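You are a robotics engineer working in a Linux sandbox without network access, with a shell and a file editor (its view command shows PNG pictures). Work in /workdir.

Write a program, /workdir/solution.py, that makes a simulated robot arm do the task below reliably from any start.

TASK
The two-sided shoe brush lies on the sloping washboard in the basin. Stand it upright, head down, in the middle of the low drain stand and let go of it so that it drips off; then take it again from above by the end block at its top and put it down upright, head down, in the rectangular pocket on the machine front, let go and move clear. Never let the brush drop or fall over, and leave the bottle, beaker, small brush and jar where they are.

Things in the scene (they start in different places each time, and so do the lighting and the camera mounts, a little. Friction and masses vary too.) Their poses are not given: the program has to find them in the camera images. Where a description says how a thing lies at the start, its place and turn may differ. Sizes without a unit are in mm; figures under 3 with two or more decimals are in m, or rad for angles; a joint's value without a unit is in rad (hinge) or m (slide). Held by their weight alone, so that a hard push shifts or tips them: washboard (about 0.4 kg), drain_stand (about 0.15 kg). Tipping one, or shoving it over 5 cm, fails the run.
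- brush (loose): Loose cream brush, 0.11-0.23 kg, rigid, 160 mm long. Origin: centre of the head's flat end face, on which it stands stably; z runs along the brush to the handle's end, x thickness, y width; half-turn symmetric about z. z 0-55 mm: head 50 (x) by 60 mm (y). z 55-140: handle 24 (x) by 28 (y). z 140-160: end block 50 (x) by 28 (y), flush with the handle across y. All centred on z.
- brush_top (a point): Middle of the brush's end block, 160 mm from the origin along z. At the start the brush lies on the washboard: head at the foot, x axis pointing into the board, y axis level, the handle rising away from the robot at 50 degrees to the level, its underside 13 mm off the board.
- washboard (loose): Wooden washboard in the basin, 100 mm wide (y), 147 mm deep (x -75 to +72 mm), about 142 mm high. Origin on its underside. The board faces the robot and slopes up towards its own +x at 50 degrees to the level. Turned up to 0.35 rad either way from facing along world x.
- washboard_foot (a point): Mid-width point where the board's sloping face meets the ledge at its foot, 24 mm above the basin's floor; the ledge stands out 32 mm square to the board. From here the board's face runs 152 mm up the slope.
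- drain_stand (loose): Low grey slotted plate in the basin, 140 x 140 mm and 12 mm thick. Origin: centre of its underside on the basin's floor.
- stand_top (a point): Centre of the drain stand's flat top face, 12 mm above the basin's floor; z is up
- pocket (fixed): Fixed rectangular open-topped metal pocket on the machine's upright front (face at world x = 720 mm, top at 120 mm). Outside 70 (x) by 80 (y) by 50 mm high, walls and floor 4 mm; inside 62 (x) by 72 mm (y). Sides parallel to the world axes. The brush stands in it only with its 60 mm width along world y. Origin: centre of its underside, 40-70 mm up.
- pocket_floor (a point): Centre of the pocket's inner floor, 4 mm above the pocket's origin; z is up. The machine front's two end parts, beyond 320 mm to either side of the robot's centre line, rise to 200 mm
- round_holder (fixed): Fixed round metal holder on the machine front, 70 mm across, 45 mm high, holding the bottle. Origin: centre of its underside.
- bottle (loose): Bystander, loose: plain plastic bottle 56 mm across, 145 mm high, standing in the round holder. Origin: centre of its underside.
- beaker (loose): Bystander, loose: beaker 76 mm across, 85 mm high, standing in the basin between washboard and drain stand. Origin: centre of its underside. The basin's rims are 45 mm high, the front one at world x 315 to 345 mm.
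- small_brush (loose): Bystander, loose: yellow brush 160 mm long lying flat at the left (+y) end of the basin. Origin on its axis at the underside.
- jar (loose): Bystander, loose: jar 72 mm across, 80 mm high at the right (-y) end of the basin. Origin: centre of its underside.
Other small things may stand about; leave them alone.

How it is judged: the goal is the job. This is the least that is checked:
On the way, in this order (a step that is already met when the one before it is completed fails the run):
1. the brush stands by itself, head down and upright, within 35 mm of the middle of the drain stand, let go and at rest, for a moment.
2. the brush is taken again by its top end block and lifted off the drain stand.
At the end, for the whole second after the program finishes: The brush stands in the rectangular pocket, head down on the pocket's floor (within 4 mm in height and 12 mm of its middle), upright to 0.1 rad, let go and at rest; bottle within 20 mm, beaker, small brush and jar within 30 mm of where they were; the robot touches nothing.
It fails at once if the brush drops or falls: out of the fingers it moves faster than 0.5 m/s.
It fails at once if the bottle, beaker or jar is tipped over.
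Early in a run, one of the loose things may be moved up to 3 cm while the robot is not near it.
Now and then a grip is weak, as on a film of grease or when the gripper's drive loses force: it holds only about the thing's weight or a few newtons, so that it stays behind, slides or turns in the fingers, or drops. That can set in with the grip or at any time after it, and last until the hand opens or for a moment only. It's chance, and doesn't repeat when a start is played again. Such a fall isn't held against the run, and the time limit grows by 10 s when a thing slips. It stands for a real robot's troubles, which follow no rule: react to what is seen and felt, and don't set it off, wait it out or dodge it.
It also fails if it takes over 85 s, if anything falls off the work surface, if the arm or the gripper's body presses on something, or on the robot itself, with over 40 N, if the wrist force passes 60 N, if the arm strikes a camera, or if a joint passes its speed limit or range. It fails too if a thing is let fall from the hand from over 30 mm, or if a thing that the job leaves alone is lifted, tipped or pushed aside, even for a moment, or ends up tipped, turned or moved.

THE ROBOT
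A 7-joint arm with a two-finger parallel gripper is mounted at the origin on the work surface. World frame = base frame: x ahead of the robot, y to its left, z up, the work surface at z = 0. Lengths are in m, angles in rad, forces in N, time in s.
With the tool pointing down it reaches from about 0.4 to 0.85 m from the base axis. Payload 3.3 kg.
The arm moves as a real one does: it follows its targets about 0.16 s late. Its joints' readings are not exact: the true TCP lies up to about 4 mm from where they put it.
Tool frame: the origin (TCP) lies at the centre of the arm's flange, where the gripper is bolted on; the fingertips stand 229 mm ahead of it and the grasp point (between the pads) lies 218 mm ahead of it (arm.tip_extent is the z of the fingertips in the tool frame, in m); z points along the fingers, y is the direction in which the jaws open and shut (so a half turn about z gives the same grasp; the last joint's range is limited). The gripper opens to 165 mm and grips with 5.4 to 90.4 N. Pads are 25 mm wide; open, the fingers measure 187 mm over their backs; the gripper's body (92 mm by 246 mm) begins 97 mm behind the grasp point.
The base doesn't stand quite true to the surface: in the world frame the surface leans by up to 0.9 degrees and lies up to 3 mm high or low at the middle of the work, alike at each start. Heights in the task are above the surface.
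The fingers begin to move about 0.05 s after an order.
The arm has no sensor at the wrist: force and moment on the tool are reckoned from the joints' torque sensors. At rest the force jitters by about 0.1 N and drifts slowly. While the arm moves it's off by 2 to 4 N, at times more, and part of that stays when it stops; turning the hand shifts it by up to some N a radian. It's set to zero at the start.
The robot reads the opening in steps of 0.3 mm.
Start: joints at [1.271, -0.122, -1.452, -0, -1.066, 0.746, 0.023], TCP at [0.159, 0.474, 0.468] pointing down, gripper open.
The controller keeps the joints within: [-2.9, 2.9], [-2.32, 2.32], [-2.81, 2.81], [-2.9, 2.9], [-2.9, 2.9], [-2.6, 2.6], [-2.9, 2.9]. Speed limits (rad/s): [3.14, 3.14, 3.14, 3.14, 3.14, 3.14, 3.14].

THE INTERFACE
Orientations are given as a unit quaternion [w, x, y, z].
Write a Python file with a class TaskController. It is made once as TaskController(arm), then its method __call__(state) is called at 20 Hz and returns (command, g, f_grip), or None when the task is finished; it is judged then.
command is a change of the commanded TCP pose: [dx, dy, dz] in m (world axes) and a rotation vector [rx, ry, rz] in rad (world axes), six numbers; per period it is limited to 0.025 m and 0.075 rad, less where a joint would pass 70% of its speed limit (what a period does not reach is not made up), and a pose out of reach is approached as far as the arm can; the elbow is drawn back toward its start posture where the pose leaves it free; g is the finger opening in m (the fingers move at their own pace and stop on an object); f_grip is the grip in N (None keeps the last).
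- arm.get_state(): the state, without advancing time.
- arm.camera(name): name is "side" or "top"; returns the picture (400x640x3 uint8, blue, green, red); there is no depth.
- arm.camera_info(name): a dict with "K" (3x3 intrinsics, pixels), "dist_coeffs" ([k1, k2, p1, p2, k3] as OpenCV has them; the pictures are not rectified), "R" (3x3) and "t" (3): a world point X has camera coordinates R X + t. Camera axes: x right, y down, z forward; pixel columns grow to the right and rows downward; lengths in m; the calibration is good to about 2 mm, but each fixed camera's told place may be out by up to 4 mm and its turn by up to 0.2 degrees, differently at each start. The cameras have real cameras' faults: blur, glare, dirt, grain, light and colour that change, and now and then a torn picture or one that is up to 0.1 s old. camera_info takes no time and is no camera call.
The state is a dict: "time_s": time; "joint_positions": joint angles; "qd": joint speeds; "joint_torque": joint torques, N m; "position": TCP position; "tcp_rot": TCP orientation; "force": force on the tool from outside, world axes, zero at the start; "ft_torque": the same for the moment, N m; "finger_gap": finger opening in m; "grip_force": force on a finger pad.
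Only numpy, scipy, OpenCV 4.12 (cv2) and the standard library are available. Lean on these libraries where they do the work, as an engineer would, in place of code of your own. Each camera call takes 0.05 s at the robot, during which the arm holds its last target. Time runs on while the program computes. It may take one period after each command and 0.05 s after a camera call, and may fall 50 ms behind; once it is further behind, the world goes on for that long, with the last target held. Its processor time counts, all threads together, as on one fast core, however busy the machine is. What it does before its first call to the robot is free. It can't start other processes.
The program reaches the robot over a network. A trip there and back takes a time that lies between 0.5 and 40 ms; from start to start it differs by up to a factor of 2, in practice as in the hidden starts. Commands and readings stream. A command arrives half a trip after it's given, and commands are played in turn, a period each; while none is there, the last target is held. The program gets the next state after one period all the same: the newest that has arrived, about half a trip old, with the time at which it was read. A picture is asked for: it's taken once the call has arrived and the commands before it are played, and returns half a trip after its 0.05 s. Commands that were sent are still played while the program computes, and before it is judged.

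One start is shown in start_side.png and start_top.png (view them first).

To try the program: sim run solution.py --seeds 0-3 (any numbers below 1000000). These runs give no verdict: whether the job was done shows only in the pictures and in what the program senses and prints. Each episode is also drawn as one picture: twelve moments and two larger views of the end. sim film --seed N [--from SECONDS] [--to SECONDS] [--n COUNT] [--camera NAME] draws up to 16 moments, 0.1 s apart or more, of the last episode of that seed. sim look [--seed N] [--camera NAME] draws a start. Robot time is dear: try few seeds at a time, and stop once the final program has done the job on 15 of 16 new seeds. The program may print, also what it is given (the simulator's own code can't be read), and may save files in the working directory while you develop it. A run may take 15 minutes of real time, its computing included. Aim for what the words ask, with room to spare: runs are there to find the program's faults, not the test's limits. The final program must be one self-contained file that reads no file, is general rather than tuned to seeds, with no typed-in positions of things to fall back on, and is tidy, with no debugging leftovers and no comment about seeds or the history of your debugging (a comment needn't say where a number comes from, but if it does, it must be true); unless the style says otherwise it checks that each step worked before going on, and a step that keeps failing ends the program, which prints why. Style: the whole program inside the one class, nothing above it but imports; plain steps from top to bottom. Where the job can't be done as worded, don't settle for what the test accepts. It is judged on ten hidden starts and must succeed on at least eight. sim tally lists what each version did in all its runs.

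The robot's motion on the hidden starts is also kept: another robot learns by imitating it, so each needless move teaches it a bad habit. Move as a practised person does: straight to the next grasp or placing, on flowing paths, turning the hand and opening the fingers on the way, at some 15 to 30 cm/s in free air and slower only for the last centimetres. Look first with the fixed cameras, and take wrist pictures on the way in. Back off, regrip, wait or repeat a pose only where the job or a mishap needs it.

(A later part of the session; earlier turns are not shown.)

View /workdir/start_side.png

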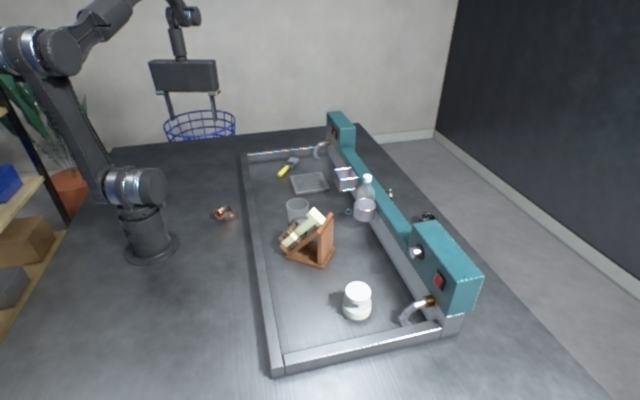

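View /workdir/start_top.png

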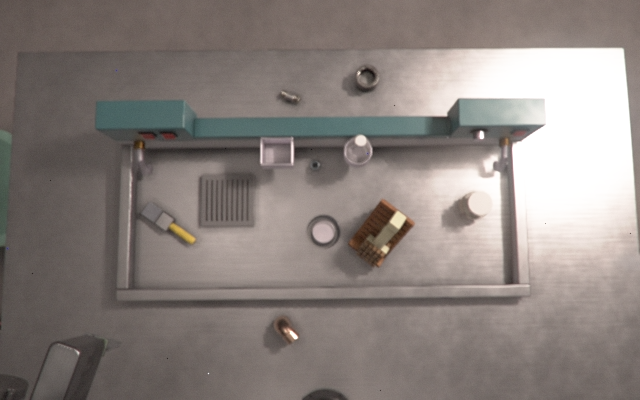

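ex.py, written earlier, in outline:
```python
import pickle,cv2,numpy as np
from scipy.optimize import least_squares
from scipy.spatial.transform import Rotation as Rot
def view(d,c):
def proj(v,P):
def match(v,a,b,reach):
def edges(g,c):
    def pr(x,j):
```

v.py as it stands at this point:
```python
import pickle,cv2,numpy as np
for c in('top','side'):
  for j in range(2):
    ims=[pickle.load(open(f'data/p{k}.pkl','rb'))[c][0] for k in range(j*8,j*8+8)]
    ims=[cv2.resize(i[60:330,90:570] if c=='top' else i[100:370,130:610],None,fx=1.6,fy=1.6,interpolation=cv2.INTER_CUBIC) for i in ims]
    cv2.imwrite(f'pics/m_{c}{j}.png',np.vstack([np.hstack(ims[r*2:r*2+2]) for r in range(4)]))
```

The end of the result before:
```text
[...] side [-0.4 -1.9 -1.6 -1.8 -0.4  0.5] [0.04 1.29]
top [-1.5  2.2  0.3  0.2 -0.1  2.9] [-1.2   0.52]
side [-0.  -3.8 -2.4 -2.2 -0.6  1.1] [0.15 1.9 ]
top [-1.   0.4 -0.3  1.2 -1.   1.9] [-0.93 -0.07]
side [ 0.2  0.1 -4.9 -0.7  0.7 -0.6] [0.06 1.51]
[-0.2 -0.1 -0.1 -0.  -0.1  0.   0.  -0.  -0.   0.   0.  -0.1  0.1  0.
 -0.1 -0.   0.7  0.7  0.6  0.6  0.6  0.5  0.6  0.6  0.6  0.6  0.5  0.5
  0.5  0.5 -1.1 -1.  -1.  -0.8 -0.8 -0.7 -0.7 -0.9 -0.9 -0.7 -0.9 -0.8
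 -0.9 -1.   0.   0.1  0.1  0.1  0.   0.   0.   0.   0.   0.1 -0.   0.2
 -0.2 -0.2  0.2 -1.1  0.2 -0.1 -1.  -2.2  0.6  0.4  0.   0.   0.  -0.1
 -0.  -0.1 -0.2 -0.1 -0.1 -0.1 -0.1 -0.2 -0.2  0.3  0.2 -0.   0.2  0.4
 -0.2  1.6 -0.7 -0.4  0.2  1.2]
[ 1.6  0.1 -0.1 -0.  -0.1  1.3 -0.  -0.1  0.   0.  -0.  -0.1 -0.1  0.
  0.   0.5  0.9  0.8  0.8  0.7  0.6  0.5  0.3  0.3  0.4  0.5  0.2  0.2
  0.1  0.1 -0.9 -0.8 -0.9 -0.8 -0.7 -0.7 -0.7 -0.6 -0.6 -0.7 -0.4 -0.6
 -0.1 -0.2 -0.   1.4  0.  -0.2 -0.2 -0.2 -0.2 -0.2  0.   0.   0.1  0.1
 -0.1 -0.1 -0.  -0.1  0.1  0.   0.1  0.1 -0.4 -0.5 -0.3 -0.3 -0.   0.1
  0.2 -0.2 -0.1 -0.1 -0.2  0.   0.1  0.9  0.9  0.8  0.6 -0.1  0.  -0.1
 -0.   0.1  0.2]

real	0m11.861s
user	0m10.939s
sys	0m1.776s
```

```bash
cd /workdir; cat > ex2.py <<'E'
from ex import *
from scipy.sparse import lil_matrix
def edges(g,c):
    xb,ye,xb2,rx,ry,dz,ins,yi,zb=g[:9]
    L=[((xb,-.29,.12),(xb,.29,.12),16),((.315+ins,-.45,.045),(.315+ins,.45,.045),14),((.345-ins,-.45,.045),(.345-ins,.45,.045),14)]
    L+=[((.72,-.3,zb),(.72,.3,zb),14)]
    for s in(1,-1):
        L+=[((xb2,s*.33,.2),(xb2,s*.52,.2),8)]
        if c=='top' or s==1: L+=[((.725,s*ye,.2),(.775,s*ye,.2),4)]
        if c=='top': L+=[((xb2,s*yi,.13),(xb2,s*yi,.19),2),((.72,s*ye,.12),(.72,s*ye,.19),2)]
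    if c=='side': L+=[((.725,-yi,.2),(.775,-yi,.2),4),((.72,ye,.13),(.72,ye,.19),3),((xb2,yi,.13),(xb2,yi,.19),3),((xb2,-ye,.11),(xb2,-ye,.19),3),((.725,-ye,zb),(.775,-ye,zb),4)]
    A=[];B=[]
    for a,b,n in L:
        p=np.linspace(a,b,n+1);A+=list(p[:-1]);B+=list(p[1:])
    E=np.stack([A,B],1)
    return (E-[.55,0,0])@Rot.from_rotvec([rx,ry,0]).as_matrix().T+[.55,0,dz]
V=[(c,view(pickle.load(open(f'data/p{k}.pkl','rb')),c)) for k in range(16) for c in('top','side')]
G=9
x=np.r_[.768,.526,.788,0,-.012,0.002,.002,.32,.08,np.zeros(32*6)]
def pr(x,j):
    c,v=V[j];u=x[G+6*j:G+6+6*j];C=-v['R'].T@v['t']
    return proj(v,(edges(x,c)-C)@Rot.from_rotvec(u[3:]).as_matrix().T+C+u[:3])
for reach in(4,3,2,2):
    Ms=[match(V[j][1],*pr(x,j).transpose(1,0,2),reach) for j in range(32)]
    def res(x): return np.concatenate([np.r_[((pr(x,j).mean(1)-Ms[j][0])*Ms[j][1]).sum(1)/.4,x[G+6*j:G+6+6*j]/.002] for j in range(32)])
    S=lil_matrix((len(res(x)),len(x)));S[:,:G]=1;o=0
    for j in range(32): n=len(Ms[j][0])+6;S[o:o+n,G+6*j:G+6+6*j]=1;o+=n
    r=least_squares(res,x,loss='soft_l1',jac_sparsity=S,x_scale=.002,max_nfev=15);x=r.x
    print(x[:G].round(4),np.median(abs(r.fun))*.4)
U=x[G:].reshape(16,2,6)*1000;print(U.mean(0).round(1),U.std(0).round(1))
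for o in(0,1): print(np.median([((pr(x,j).mean(1)-Ms[j][0])*Ms[j][1]).sum(1) for j in range(o,32,2)],0).round(1))
E
time python3 ex2.py
```

```text
[ 0.7668  0.5259  0.7862 -0.0016 -0.0065  0.0064  0.0019  0.3202  0.0858] 0.2167587873846557
[ 0.7665  0.5252  0.786  -0.001  -0.0091  0.0072  0.0019  0.3198  0.0862] 0.21383817142750727
[ 0.7666  0.5252  0.7862 -0.0011 -0.0099  0.0069  0.0019  0.3198  0.0857] 0.2082136020192813
[ 0.7666  0.5252  0.7862 -0.0011 -0.0097  0.007   0.0019  0.3198  0.0857] 0.2073586805227191
[[ 0.5  0.1  0.2  0.4 -0.4 -0. ]
 [ 0.2 -3.1 -0.5 -2.7 -0.2  0.9]] [[1.9 1.1 1.6 1.2 1.7 2.1]
 [1.3 2.  2.6 2.1 0.8 2. ]]
[-0.2 -0.1 -0.1 -0.  -0.1  0.   0.  -0.  -0.  -0.   0.   0.   0.1  0.
 -0.  -0.   0.1  0.2  0.   0.   0.  -0.1  0.   0.  -0.  -0.  -0.1 -0.
 -0.1 -0.  -0.3 -0.2 -0.2 -0.   0.   0.1  0.2 -0.  -0.   0.   0.  -0.
 -0.1 -0.2  0.2 -0.   0.2  0.6  0.5  0.   0.2  0.1  0.2  0.6  0.8  0.6
  1.4  0.9 -0.   0.1  0.   0.  -0.1 -0.1 -0.1 -0.1  0.   0.1 -0.   0.1
 -0.1 -0.2 -0.1  0.1  0.   0.  -0.1  0.  -0.1 -0.1 -0.1 -0.1 -0.1 -0.1
 -0.2 -0.1  0.2  0.1  0.3  0.2]
[ 1.6 -0.1 -0.1  0.   0.   1.3 -0.1 -0.   0.1  0.  -0.  -0.1 -0.   0.1
  0.1  0.4  0.2  0.2  0.1  0.1  0.1 -0.  -0.1 -0.1 -0.1 -0.1 -0.1 -0.1
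 -0.2 -0.2 -0.1 -0.1 -0.  -0.  -0.  -0.  -0.1 -0.   0.  -0.2  0.1  0.
  0.4  0.3 -0.7 -0.7 -0.3  0.2  0.8 -0.6 -0.6 -0.4 -0.5  0.1  0.8  0.6
  0.8 -0.4  0.   1.3  0.  -0.1 -0.2 -0.1 -0.1 -0.1  0.1  0.1  0.1  0.1
 -0.1 -0.1 -0.  -0.   0.1  0.1  0.2  0.3 -0.1 -0.2 -0.2 -0.2 -0.3 -0.2
 -0.2 -0.   0.1  0.   0.3  0.4  0.3  0.3  0.   0.3 -0.1]

real	0m12.833s
user	0m12.430s
sys	0m1.301s
```

```bash
cd /workdir; cat > v4.py <<'E'
from ex import *
out=[]
for k in range(16):
    v=view(pickle.load(open(f'data/p{k}.pkl','rb')),'top')
    l=np.log(cv2.GaussianBlur(v['im'],(0,0),1)+4)
    a=l[...,2]-l[...,1];b=l[...,1]-l[...,0]
    a-=np.median(a[150:290,140:510]);b-=np.median(b[150:290,140:510])
    m=np.clip(b-1.0*np.clip(a,0,9)*2-2*np.clip(-a-.08,0,9),0,9)*(b<.5)
    m=cv2.morphologyEx(m,cv2.MORPH_OPEN,np.ones((5,5)))
    o=np.clip(np.dstack([m*1200,m*1200,m*1200+np.clip(a,0,9)*300]),0,255)
    out.append(o[110:310,110:540]);print(k,m[140:290,140:510].max())
cv2.imwrite('pics/z.png',np.vstack([np.hstack(out[r*4:r*4+4]) for r in range(4)]))
E
python3 v4.py
```

View /workdir/pics/z.png

```text
0 0.13724136
1 0.18958807
2 0.11523843
3 0.14046001
4 0.22179103
5 0.20598173
6 0.19153428
7 0.11595631
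8 0.15650892
9 0.11996603
10 0.10017872
11 0.16409135
12 0.0892005
13 0.057970762
14 0.1834178
15 0.14848447
[ WARN:0@1.704] global loadsave.cpp:1063 imwrite_ Unsupported depth image for selected encoder is fallbacked to CV_8U.
```

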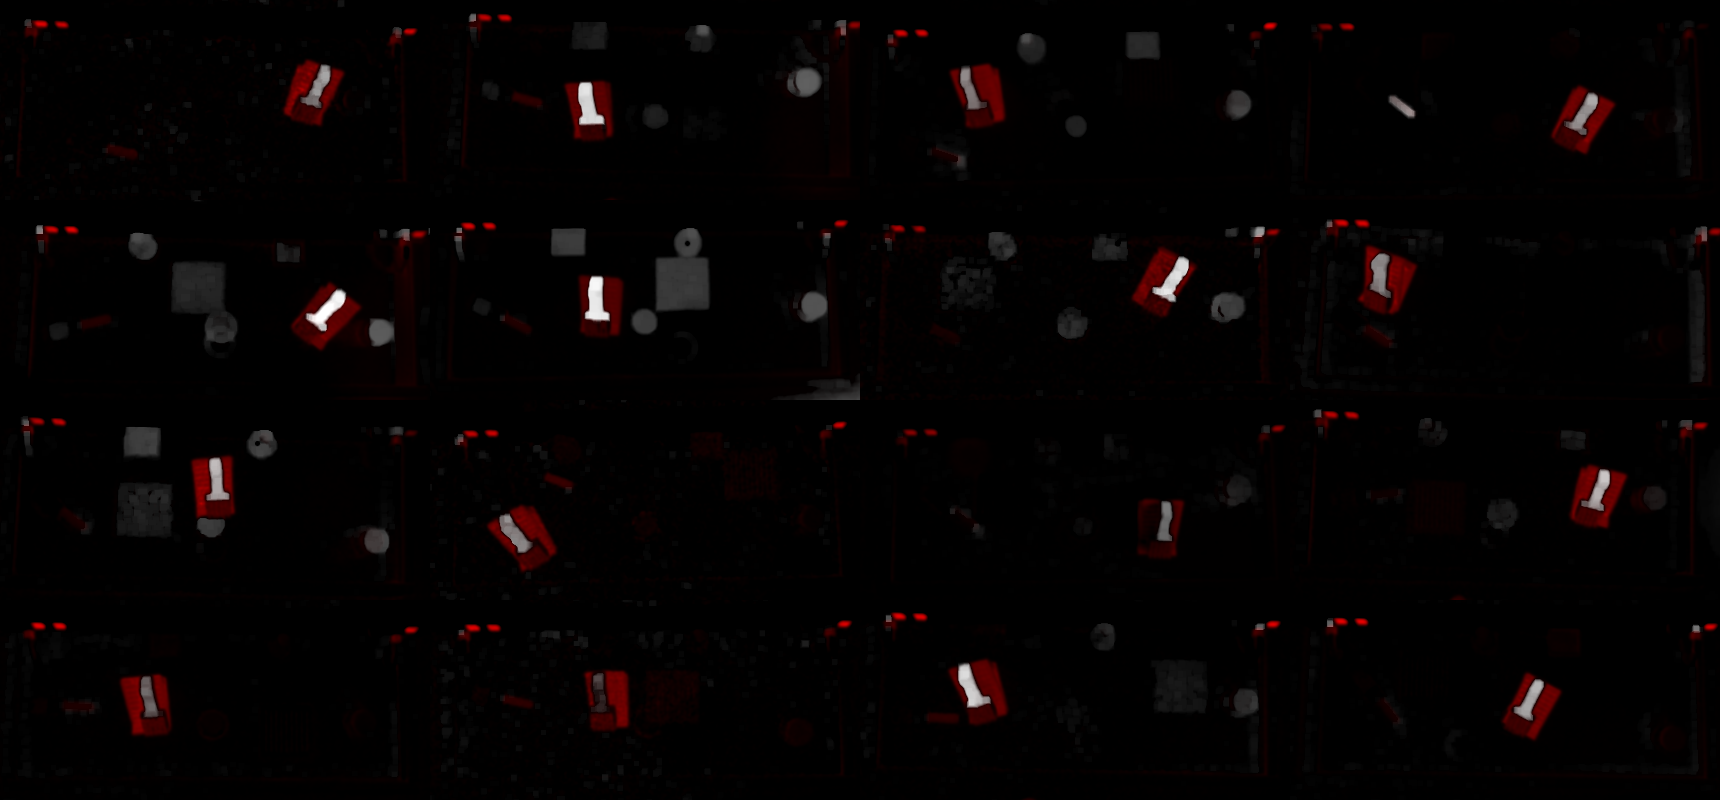

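```bash
cd /workdir; cat > perc.py <<'E'
import itertools

import cv2
import numpy as np
from scipy.optimize import least_squares
from scipy.spatial.transform import Rotation


class TaskController:
    # Shapes are boxes (low corner, high corner) in a thing's own frame.
    BRUSH = np.array([[[-9, -30, 0], [9, 30, 55]],          # core of the head
                      [[-12, -14, 55], [12, 14, 140]],      # handle
                      [[-25, -14, 140], [25, 14, 160]],     # end block
                      [[-25, -26, 4], [25, 26, 51]]]) / 1e3  # bristles, which have no clean edges
    SLOPE = np.radians(50)
    LEAN, RISE = (-0.001, -0.010, 0.0), 0.007

    def __init__(self, arm):
        self.arm = arm
        self.world_from_surface = self.pose([0.55, 0, self.RISE], self.LEAN) @ self.pose([-0.55, 0, 0])
        self.brush_edges = self.box_edges(self.BRUSH[:3])
        self.cameras = {}
        for name in ("top", "side"):
            info = arm.camera_info(name)
            K = np.array(info["K"])
            view = np.eye(4)
            view[:3, :3], view[:3, 3] = info["R"], info["t"]
            maps = cv2.initUndistortRectifyMap(K, np.array(info["dist_coeffs"]), None, K, (640, 400), cv2.CV_32FC1)
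            self.cameras[name] = {"K": K, "view": view @ self.world_from_surface, "maps": maps}

    # ---------------------------------------------------------------- geometry

    @staticmethod
    def pose(position=(0, 0, 0), rotvec=(0, 0, 0)):
        T = np.eye(4)
        T[:3, :3] = cv2.Rodrigues(np.array(rotvec, float))[0]
        T[:3, 3] = position
        return T

    @staticmethod
    def apply(T, points):
        return np.asarray(points) @ T[:3, :3].T + T[:3, 3]

    @staticmethod
    def grid(*axes):
        return np.stack(np.meshgrid(*axes, indexing="ij"), -1).reshape(-1, len(axes)).astype(float)

    @staticmethod
    def pieces(lines, length):
        """Cut lines (start, end) into short pieces."""
        cut = [np.linspace(a, b, 1 + max(1, round(np.linalg.norm(np.subtract(b, a)) / length))) for a, b in lines]
        return np.concatenate([np.stack([p[:-1], p[1:]], 1) for p in cut])

    def box_edges(self, boxes):
        """Pieces of the boxes' edges, without those that lie on another of the boxes."""
        found = []
        for i, box in enumerate(boxes):
            corners = self.grid(*box.T)
            edges = self.pieces([(a, b) for a, b in itertools.combinations(corners, 2) if np.sum(a != b) == 1], 0.012)
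            mid, others = edges.mean(1)[:, None], np.delete(boxes, i, 0)
            found.append(edges[~((mid > others[:, 0] - 1e-4) & (mid < others[:, 1] + 1e-4)).all(2).any(1)])
        return np.concatenate(found)

    # ---------------------------------------------------------------- vision

    def project(self, camera, points):
        p = self.apply(camera["view"], points) @ camera["K"].T
        return p[..., :2] / p[..., 2:]

    def backproject(self, camera, pixel, z):
        eye = np.linalg.inv(camera["view"])
        ray = eye[:3, :3] @ np.linalg.solve(camera["K"], [pixel[0], pixel[1], 1])
        return eye[:3, 3] + ray * (z - eye[2, 3]) / ray[2]

    def look(self, name, count=1):
        """Take a picture (the median of three drops a torn one) and work out its edges."""
        camera = self.cameras[name]
        shots = [self.arm.camera(name) for _ in range(count)]
        if count == 3:
            shots = [np.clip(shots[0], np.minimum(*shots[1:]), np.maximum(*shots[1:]))]
        image = cv2.remap(shots[0], *camera["maps"], cv2.INTER_CUBIC).astype(np.float32)
        colour = cv2.transform(image, np.array([[1 / 3, 1 / 3, 1 / 3], [0, -1, 1], [-1, 1, 0]]))
        smooth = cv2.GaussianBlur(colour, (0, 0), 0.7)
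        gx, gy = (cv2.Sobel(smooth, -1, *d, scale=1 / 8) for d in ((1, 0), (0, 1)))
        xx, xy, yy = (cv2.GaussianBlur(cv2.transform(a * b, np.ones((1, 3))), (0, 0), 0.8)
                      for a, b in ((gx, gx), (gx, gy), (gy, gy)))
        norm = xx + yy + (0.04 * cv2.blur(colour[..., 0], (9, 9)) + 1) ** 2
        camera.update(image=image, colour=colour, direction=cv2.merge([(xx - yy) / norm, 2 * xy / norm]))
        return camera

    def visible(self, camera, edges, solids):
        """The edge pieces that none of the solids (pose, boxes) hides."""
        eye, mid = np.linalg.inv(camera["view"])[:3, 3], edges.mean(1)
        free = np.ones(len(edges), bool)
        for T, boxes in solids:
            inverse = np.linalg.inv(T)
            start = self.apply(inverse, mid)[:, None, None]
            t = (boxes - start) / (self.apply(inverse, eye) - start + 1e-12)
            free &= ~(np.maximum(t.min(2).max(2), 0) + 1e-3 < t.max(2).min(2)).any(1)
        span = np.diff(self.project(camera, edges), axis=1)[:, 0]
        return free & (np.linalg.norm(span, axis=1) > 1.5)

    def agreement(self, camera, edges, shifts):
        """For each shift of the edge pieces: how well each runs along an edge in the picture (-1 to 1)."""
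        span = np.diff(self.project(camera, edges), axis=1)[:, 0]
        angle = 2 * np.arctan2(span[:, 1], span[:, 0])
        P = (camera["K"] @ camera["view"][:3]).astype(np.float32)
        at, by = self.apply(P, edges.mean(1)).astype(np.float32), (shifts @ P[:, :3].T).astype(np.float32)
        u, v, w = (by[:, i, None] + at[:, i] for i in range(3))
        seen = cv2.remap(camera["direction"], u / w, v / w, cv2.INTER_LINEAR)
        return -seen[..., 0] * np.cos(angle) - seen[..., 1] * np.sin(angle)

    def match(self, camera, edges, reach):
        """The strongest picture edge within reach (pixels) of each piece: its point, normal and weight."""
        ends = self.project(camera, edges)
        mid, span = ends.mean(1), ends[:, 1] - ends[:, 0]
        normal = span[:, ::-1] * [1, -1] / np.linalg.norm(span, axis=1)[:, None]
        across = np.arange(-reach - 1, reach + 1.01, 0.25)
        taps = (mid[:, None, None] + np.linspace(-0.4, 0.4, 5)[:, None, None] * span[:, None, None]
                + across[:, None] * normal[:, None, None]).reshape(-1, len(across), 2).astype(np.float32)
        profile = cv2.remap(camera["colour"], taps, None, cv2.INTER_CUBIC).reshape(len(mid), 5, -1, 3).mean(1)
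        step, across = np.linalg.norm(profile[:, 4:] - profile[:, :-4], axis=2), across[2:-2]
        peak = np.zeros_like(step)
        peak[:, 1:-1] = step[:, 1:-1] * (step[:, 1:-1] >= np.maximum(step[:, :-2], step[:, 2:]))
        best = (peak * np.exp(-0.5 * (across / reach) ** 2)).argmax(1)
        height = peak[np.arange(len(mid)), best]
        mass = np.clip(step - 0.8 * height[:, None], 0, None) * (abs(across - across[best, None]) < 0.8) + 1e-9
        contrast = height / (profile[..., 0].mean(1) + 20)
        return mid + normal * (mass @ across / mass.sum(1))[:, None], normal, contrast / (contrast + 0.04)

    def fit(self, sights, T, spread, reaches=(2.5, 1.5)):
        """Refine pose T so that its edges lie on the pictures'. sights: (camera, edge pieces in the thing's frame);
        spread: how far each of the six coordinates, in the thing's frame, is expected to be off."""
        x, spread = np.zeros(6), np.array(spread)

        def moved(x):
            return T @ self.pose(x[:3] * spread[:3], x[3:] * spread[3:])

        def misfit(x):
            now = moved(x)
            return np.concatenate([x] + [
                ((self.project(camera, self.apply(now, mid)) - point) * normal).sum(1) * weight / 0.5
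                for camera, mid, point, normal, weight in matches])

        for reach in reaches:
            matches = [(camera, edges.mean(1), *self.match(camera, self.apply(moved(x), edges), reach))
                       for camera, edges in sights if len(edges)]
            x = least_squares(misfit, x, loss="soft_l1", ftol=1e-3, max_nfev=8).x
        return moved(x)

    def register(self, name):
        """Correct a camera's told pose on the fixed edges of the machine front and the basin's rim."""
        camera = self.cameras[name]
        lines = [((0.7666, -0.29, 0.12), (0.7666, 0.29, 0.12))]
        lines += [((x, -0.45, 0.045), (x, 0.45, 0.045)) for x in (0.317, 0.343)]
        for s in (1, -1):
            lines.append(((0.786, s * 0.33, 0.2), (0.786, s * 0.52, 0.2)))
        edges = self.pieces(lines, 0.04)
        if name == "top":
            lines = [line for s in (1, -1) for line in (((0.725, s * 0.525, 0.2), (0.78, s * 0.525, 0.2)),
                                                       ((0.786, s * 0.32, 0.13), (0.786, s * 0.32, 0.19)))]
        else:
            lines = [((0.725, y, z), (0.78, y, z)) for y, z in ((0.525, 0.2), (-0.32, 0.2), (-0.525, 0.086))]
            lines += [((x, y, 0.13), (x, y, 0.19)) for x, y in ((0.72, 0.525), (0.786, 0.32), (0.786, -0.525))]
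        edges = np.concatenate([edges, self.pieces(lines, 0.014)])
        eye = self.pose(np.linalg.inv(camera["view"])[:3, 3])
        seen = self.fit([(camera, edges - eye[:3, 3])], eye, [0.003] * 6, (4, 2.5, 1.5))
        camera["view"] = camera["view"] @ seen @ np.linalg.inv(eye)

    def locate_brush(self, cameras, poses, shifts, spread, solids=()):
        """The brush's pose, searched among the poses and shifts and then refined, and how well it fits (0 to 1)."""
        def sights(T):
            edges = self.apply(T, self.brush_edges)
            return [(c, self.brush_edges[self.visible(c, edges, [(T, self.BRUSH), *solids])]) for c in cameras]

        def score(T, shifts):
            parts = [self.agreement(c, self.apply(T, edges), shifts) for c, edges in sights(T) if len(edges)]
            return sum(p.sum(1) for p in parts) / (10 + sum(p.shape[1] for p in parts)) + np.zeros(len(shifts))

        scores = np.array([score(T, shifts) for T in poses])
        i, j = np.unravel_index(scores.argmax(), scores.shape)
        middle = self.pose([0, 0, 0.1])
        T = self.pose(shifts[j]) @ poses[i]
        T = self.fit([(c, edges - middle[:3, 3]) for c, edges in sights(T)], T @ middle, spread) @ np.linalg.inv(middle)
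        return T, score(T, np.zeros((1, 3)))[0]

    def on_board(self, middle, heading):
        """Pose of the brush lying on the washboard, its handle's middle over the given point."""
        T = self.pose([middle[0], middle[1], 0.040], [0, 0, heading]) @ self.pose(rotvec=[0, np.pi / 2 - self.SLOPE, 0])
        T[:2, 3] -= 0.1 * T[:2, 2]
        return T

    def find_board(self):
        """Rough place of the washboard: the largest brown patch in the basin."""
        top = self.cameras["top"]
        image = np.log(cv2.blur(top["image"], (3, 3)) + 4)
        basin = cv2.fillConvexPoly(np.zeros(image.shape[:2], np.uint8), self.project(
            top, [[0.345, -0.48, 0], [0.73, -0.48, 0], [0.73, 0.48, 0], [0.345, 0.48, 0]]).astype(np.int32), 1) > 0
        red = image[..., 2] - image[..., 1]
        brown = ((red - np.median(red[basin]) > 0.15) & basin).astype(np.uint8)
        count, _, stats, centres = cv2.connectedComponentsWithStats(cv2.morphologyEx(brown, cv2.MORPH_CLOSE, np.ones((15, 15))))
        if count < 2:
            return None
        return self.backproject(top, centres[1 + stats[1:, cv2.CC_STAT_AREA].argmax()], 0.08)

    def plan_view(self, xs, ys, z):
        """Log brightness of the top picture, resampled on a level plane."""
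        top = self.cameras["top"]
        taps = self.project(top, self.grid(xs, ys, [z])).reshape(len(xs), len(ys), 2).astype(np.float32)
        return np.log(cv2.remap(top["colour"], taps, None, cv2.INTER_LINEAR)[..., 0] + 10)
E
cat > off.py <<'E'
import pickle,cv2,numpy as np,time
class Arm:
    tip_extent=.2292
    def __init__(s,k): s.d=pickle.load(open(f'data/p{k}.pkl','rb'));s.n=0
    def camera_info(s,n): return s.d['info'][n]
    def camera(s,n): s.n+=1;return s.d[n][s.n%4]
    def get_state(s): return s.d['state']
def draw(c,cam,E,P,half=36,S=5):
    u=c.project(cam,np.array(P)).round().astype(int)
    im=cv2.copyMakeBorder(cam['image'],100,100,100,100,0)[u[1]-half+100:u[1]+half+100,u[0]-half+100:u[0]+half+100]
    im=np.clip(im*230/np.percentile(im,99),0,255).astype(np.uint8)
    im=cv2.resize(im,None,fx=S,fy=S,interpolation=cv2.INTER_CUBIC)
    if len(E):
      for p in (c.project(cam,E.mean(1))-u+half+.5)*S-.5: cv2.circle(im,tuple(int(round(x)) for x in p),1,(255,0,0),-1)
    return im
def tile(ims,n,f='pics/z.png'):
    ims=ims+[ims[0]*0]*(-len(ims)%n)
    cv2.imwrite(f,np.vstack([np.hstack(ims[r:r+n]) for r in range(0,len(ims),n)]))
E
cat > t1.py <<'E'
from off import *
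from perc import *
cv2.setNumThreads(1)
ims=[];st=[];pk=[]
for k in range(16):
    c=TaskController(Arm(k));t0=time.process_time()
    cams=[c.look(n,3) for n in('top','side')];t1=time.process_time()
    for n in('top','side'): c.register(n)
    t2=time.process_time()
    b=c.find_board();g=np.arange(-.04,.041,.004)
    T,q=c.locate_brush(cams,[c.on_board(b,h) for h in np.arange(-.48,.49,.08)],c.grid(g,g,[0]),[.005]*3+[.05,.01,.05])
    print(k,T[:3,3].round(4),(c.apply(T,[0,0,.1])-b).round(3),Rotation.from_matrix(T[:3,:3]).as_euler('ZYX',degrees=True).round(1),round(q,2),np.diff([t0,t1,t2,time.process_time()]).round(3))
    for cam in cams:
        E=c.apply(T,c.brush_edges);ims.append(draw(c,cam,E[c.visible(cam,E,[(T,c.BRUSH)])],c.apply(T,[0,0,.08])))
    p=c.plan_view(np.arange(.78,.32,-.002),np.arange(.45,-.45,-.002),.012);st.append(cv2.normalize(p,None,0,255,cv2.NORM_MINMAX).astype(np.uint8))
tile(ims[:20],4);tile(st,4,'pics/z2.png')
E
OMP_NUM_THREADS=1 python3 t1.py
```

View /workdir/pics/z.png

```text
0 [ 0.5108 -0.2335  0.0413] [ 0.002 -0.002  0.039] [-21.2  39.3  -1.8] 0.59 [0.091 0.067 0.089]
1 [0.4379 0.1545 0.0442] [0.007 0.001 0.04 ] [ 7.4 40.4  1.4] 0.63 [0.111 0.066 0.087]
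2 [0.5048 0.2423 0.0438] [0.001 0.012 0.04 ] [11.8 40.6  1.8] 0.53 [0.069 0.069 0.087]
3 [ 0.4447 -0.161   0.041 ] [0.007 0.005 0.038] [-30.8  39.7  -2.6] 0.64 [0.075 0.064 0.094]
4 [ 0.4711 -0.2186  0.0417] [0.01  0.007 0.038] [-36.8  40.7  -1.5] 0.53 [0.064 0.066 0.093]
5 [0.4642 0.1205 0.0443] [0.008 0.01  0.04 ] [-1.  40.5  2.3] 0.6 [0.063 0.055 0.091]
6 [ 0.5383 -0.2114  0.0391] [-0.005 -0.016  0.036] [-29.8  39.7  -1.9] 0.61 [0.061 0.06  0.095]
7 [0.5283 0.3474 0.041 ] [0.006 0.007 0.038] [-23.7  39.4  -2.2] 0.6 [0.061 0.062 0.088]
8 [ 0.5165 -0.0207  0.043 ] [ 0.004 -0.007  0.039] [ 5.2 40.3 -1.3] 0.54 [0.06  0.068 0.093]
9 [0.4063 0.2787 0.0455] [0.001 0.004 0.041] [30.4 40.6  1. ] 0.54 [0.062 0.068 0.093]
10 [ 0.4178 -0.1954  0.0433] [-0.001  0.036  0.04 ] [-5.7 39.8 -1.2] 0.52 [0.064 0.064 0.089]
11 [ 0.482  -0.2201  0.0424] [0.004 0.005 0.039] [-15.2  39.6  -1.1] 0.62 [0.058 0.055 0.088]
12 [0.473  0.1441 0.0438] [ 0.004 -0.013  0.04 ] [10.4 40.5  2.6] 0.58 [0.063 0.064 0.09 ]
13 [0.4793 0.1115 0.0458] [0.003 0.014 0.041] [ 4.  40.9  1.9] 0.59 [0.062 0.064 0.094]
14 [0.4814 0.2253 0.0427] [-0.001  0.011  0.039] [19.6 40.7  1.7] 0.57 [0.059 0.069 0.089]
15 [ 0.4677 -0.0139  0.0446] [0.008 0.005 0.041] [-28.6  40.   -1.1] 0.64 [0.07  0.064 0.097]
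```

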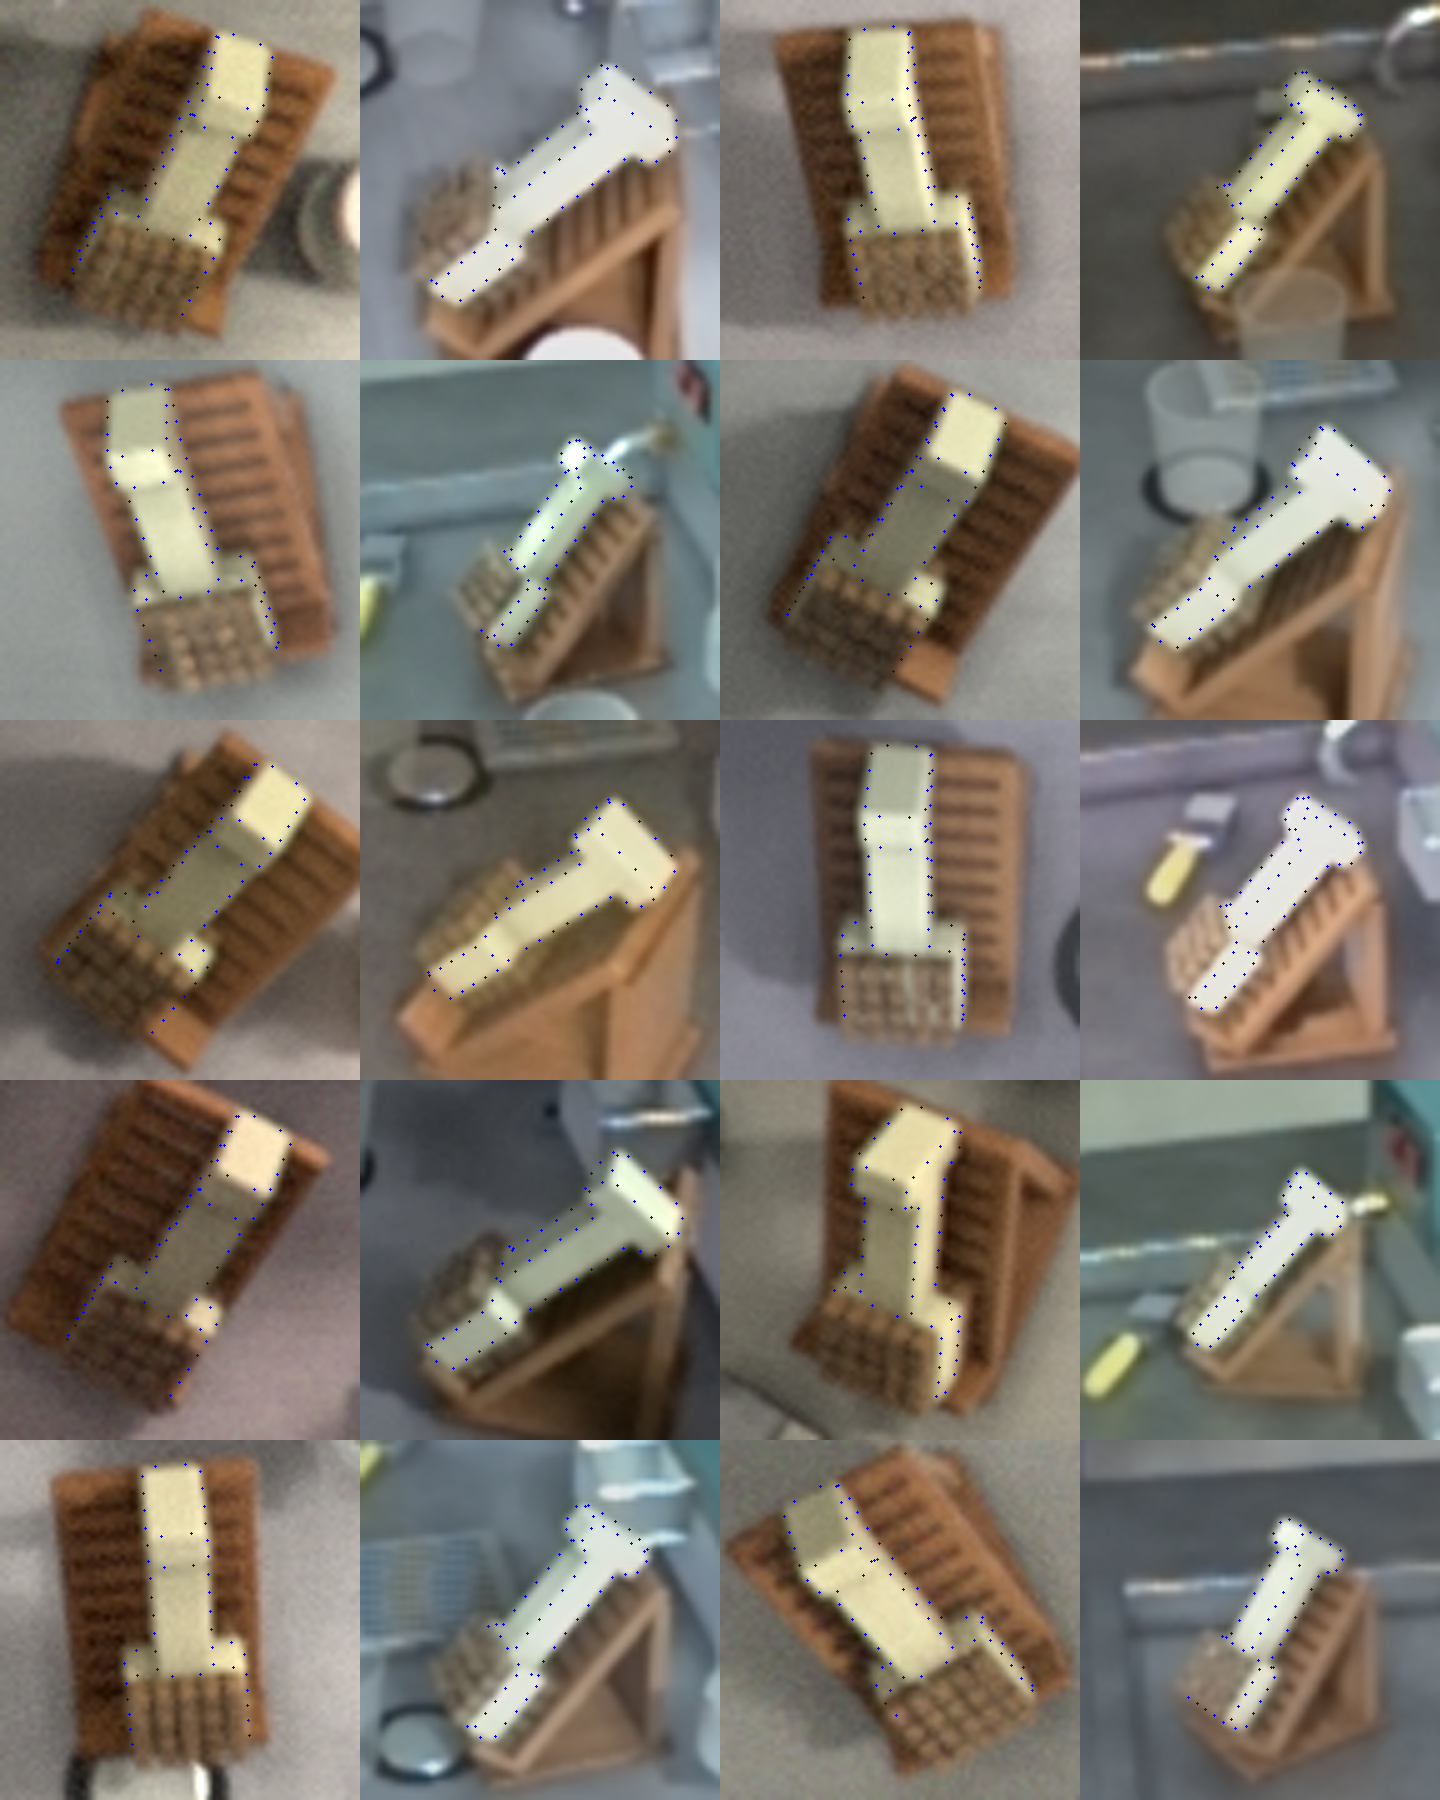

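```bash
cd /workdir; cat >> perc.py <<'E'

    def find_stand(self):
        """Middle of the drain stand's top, by its nine dark slots, and how well they match (0 to 1)."""
        xs, ys = np.arange(0.33, 0.74, 0.002), np.arange(-0.5, 0.5, 0.002)
        plan = self.plan_view(xs, ys, 0.012)
        plan -= cv2.GaussianBlur(plan, (0, 0), 2)
        plan = np.tanh(plan / 0.04)
        x, y = self.grid(*[np.arange(-34, 35) * 0.002] * 2).T
        best = (-1, None)
        for turn in (0, -0.08, 0.08, -0.16, 0.16):
            along, across = x * np.cos(turn) + y * np.sin(turn), y * np.cos(turn) - x * np.sin(turn)
            slots = -np.cos(2 * np.pi * across / self.PITCH) * (abs(across) < 4.7 * self.PITCH) * (abs(along) < 0.055)
            _, score, _, (j, i) = cv2.minMaxLoc(cv2.matchTemplate(plan, slots.reshape(69, 69).astype(np.float32), cv2.TM_CCOEFF_NORMED))
            if score > best[0]:
                best = (score, np.array([xs[i + 34], ys[j + 34], 0.012]))
        return best[1], best[0]

    def find_pocket(self):
        """Middle of the pocket's floor, by its light rim, and the rim's weakest side's contrast."""
        top = self.cameras["top"]
        grey = np.log(top["colour"][..., 0] + 10)
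        ridge = [np.tanh(-cv2.Sobel(cv2.GaussianBlur(grey, (0, 0), 0.6), -1, *d, scale=1 / 4) / 0.15) for d in ((0, 2), (2, 0))]
        run = np.linspace(-0.028, 0.028, 9)
        sides = [(ridge[0], self.grid([s * 0.033], run, [0])) for s in (1, -1)]
        sides += [(ridge[1], self.grid(run, [s * 0.038], [0])) for s in (1, -1)]

        def contrast(centres):
            return np.array([cv2.remap(image, self.project(top, centres[:, None] + rim).astype(np.float32), None,
                                       cv2.INTER_CUBIC).mean(1) for image, rim in sides])

        centres = self.grid([0.685], np.arange(-0.3, 0.3, 0.0015), np.arange(0.084, 0.127, 0.006))
        found = contrast(centres)
        centres = centres[(found.mean(0) + found.min(0)).argmax()] + self.grid(
            [0], np.linspace(-0.002, 0.002, 17), np.linspace(-0.006, 0.006, 13))
        found = contrast(centres)
        best = found.mean(0).argmax()
        return centres[best] - [0, 0, 0.046], found[:, best]
E
cat > t2.py <<'E'
from off import *
from perc import *
ims=[];st=[]
for k in range(16):
    c=TaskController(Arm(k))
    cams=[c.look(n,3) for n in('top','side')]
    for n in('top','side'): c.register(n)
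    r=[]
    for c.PITCH in(.012,.0125,.013,.0135,.014): r.append(c.find_stand())
    s,q=max(r,key=lambda a:a[1]);t0=time.time()
    p,f=c.find_pocket()
    print(k,s.round(3),np.round([a[1] for a in r],2),p.round(4),f.round(2),round(time.time()-t0,3))
    B=np.array([[[-.035,-.04,-.004],[.035,.04,.046]]])+p
    B2=np.array([[[-.07,-.07,-.012],[.07,.07,0]]])+s
    for b,cam,h,S in((B,cams[0],24,6),(B,cams[1],24,6),(B2,cams[0],36,4)):
        E=c.box_edges(np.concatenate([b,b+9]));E=E[E[:,0,0]<5];ims.append(draw(c,cam,E[c.visible(cam,E,[(np.eye(4),b)])],b[0].mean(0),h,S))
tile(ims[:36],6)
E
OMP_NUM_THREADS=1 python3 t2.py
```

View /workdir/pics/z.png

```text
0 [0.47  0.126 0.012] [0.32 0.46 0.73 0.86 0.7 ] [ 0.685 -0.151  0.043] [0.55 0.35 0.88 0.84] 0.029
1 [ 0.464 -0.132  0.012] [0.34 0.43 0.69 0.86 0.74] [0.685  0.1668 0.06  ] [0.83 0.68 1.03 1.08] 0.019
2 [ 0.602 -0.2    0.012] [0.29 0.41 0.71 0.85 0.7 ] [ 0.685  -0.1737  0.043 ] [1.01 1.   0.82 0.79] 0.03
3 [0.576 0.148 0.012] [0.3  0.45 0.64 0.79 0.65] [0.685 0.166 0.032] [0.62 0.61 1.11 0.89] 0.031
4 [0.596 0.064 0.012] [0.36 0.46 0.71 0.84 0.68] [ 0.685  -0.1782  0.036 ] [0.46 0.5  0.88 0.84] 0.029
5 [ 0.586 -0.102  0.012] [0.3  0.41 0.69 0.85 0.73] [0.685  0.1893 0.052 ] [0.46 0.48 0.75 0.79] 0.029
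6 [0.6   0.28  0.012] [0.29 0.42 0.67 0.77 0.63] [ 0.685  -0.0902  0.052 ] [0.57 0.68 1.01 1.02] 0.032
7 [ 0.556 -0.1    0.012] [0.4  0.5  0.75 0.87 0.7 ] [0.685 0.136 0.047] [0.8  0.76 1.06 1.04] 0.029
8 [0.52  0.176 0.012] [0.35 0.46 0.66 0.79 0.65] [0.685  0.1763 0.043 ] [0.79 0.67 1.07 1.07] 0.03
9 [ 0.62  -0.286  0.012] [0.31 0.43 0.73 0.88 0.74] [ 0.685  -0.1625  0.045 ] [0.53 0.42 0.66 0.6 ] 0.031
10 [0.566 0.198 0.012] [0.37 0.49 0.75 0.84 0.69] [ 0.685  -0.0947  0.047 ] [0.44 0.51 0.78 0.66] 0.03
11 [0.504 0.172 0.012] [0.41 0.51 0.71 0.84 0.69] [ 0.685  -0.1832  0.054 ] [0.64 0.4  1.04 0.93] 0.029
12 [ 0.472 -0.194  0.012] [0.33 0.41 0.69 0.84 0.69] [0.685  0.1255 0.037 ] [0.41 0.33 0.54 0.69] 0.029
13 [ 0.554 -0.08   0.012] [0.31 0.46 0.71 0.8  0.66] [0.685  0.1063 0.041 ] [0.26 0.76 0.83 0.62] 0.031
14 [ 0.572 -0.284  0.012] [0.31 0.39 0.68 0.89 0.8 ] [0.685  0.1245 0.035 ] [0.48 0.43 0.73 0.76] 0.033
15 [0.602 0.228 0.012] [0.3  0.44 0.76 0.89 0.75] [ 0.685  -0.1315  0.053 ] [0.92 0.87 0.75 0.86] 0.03
```

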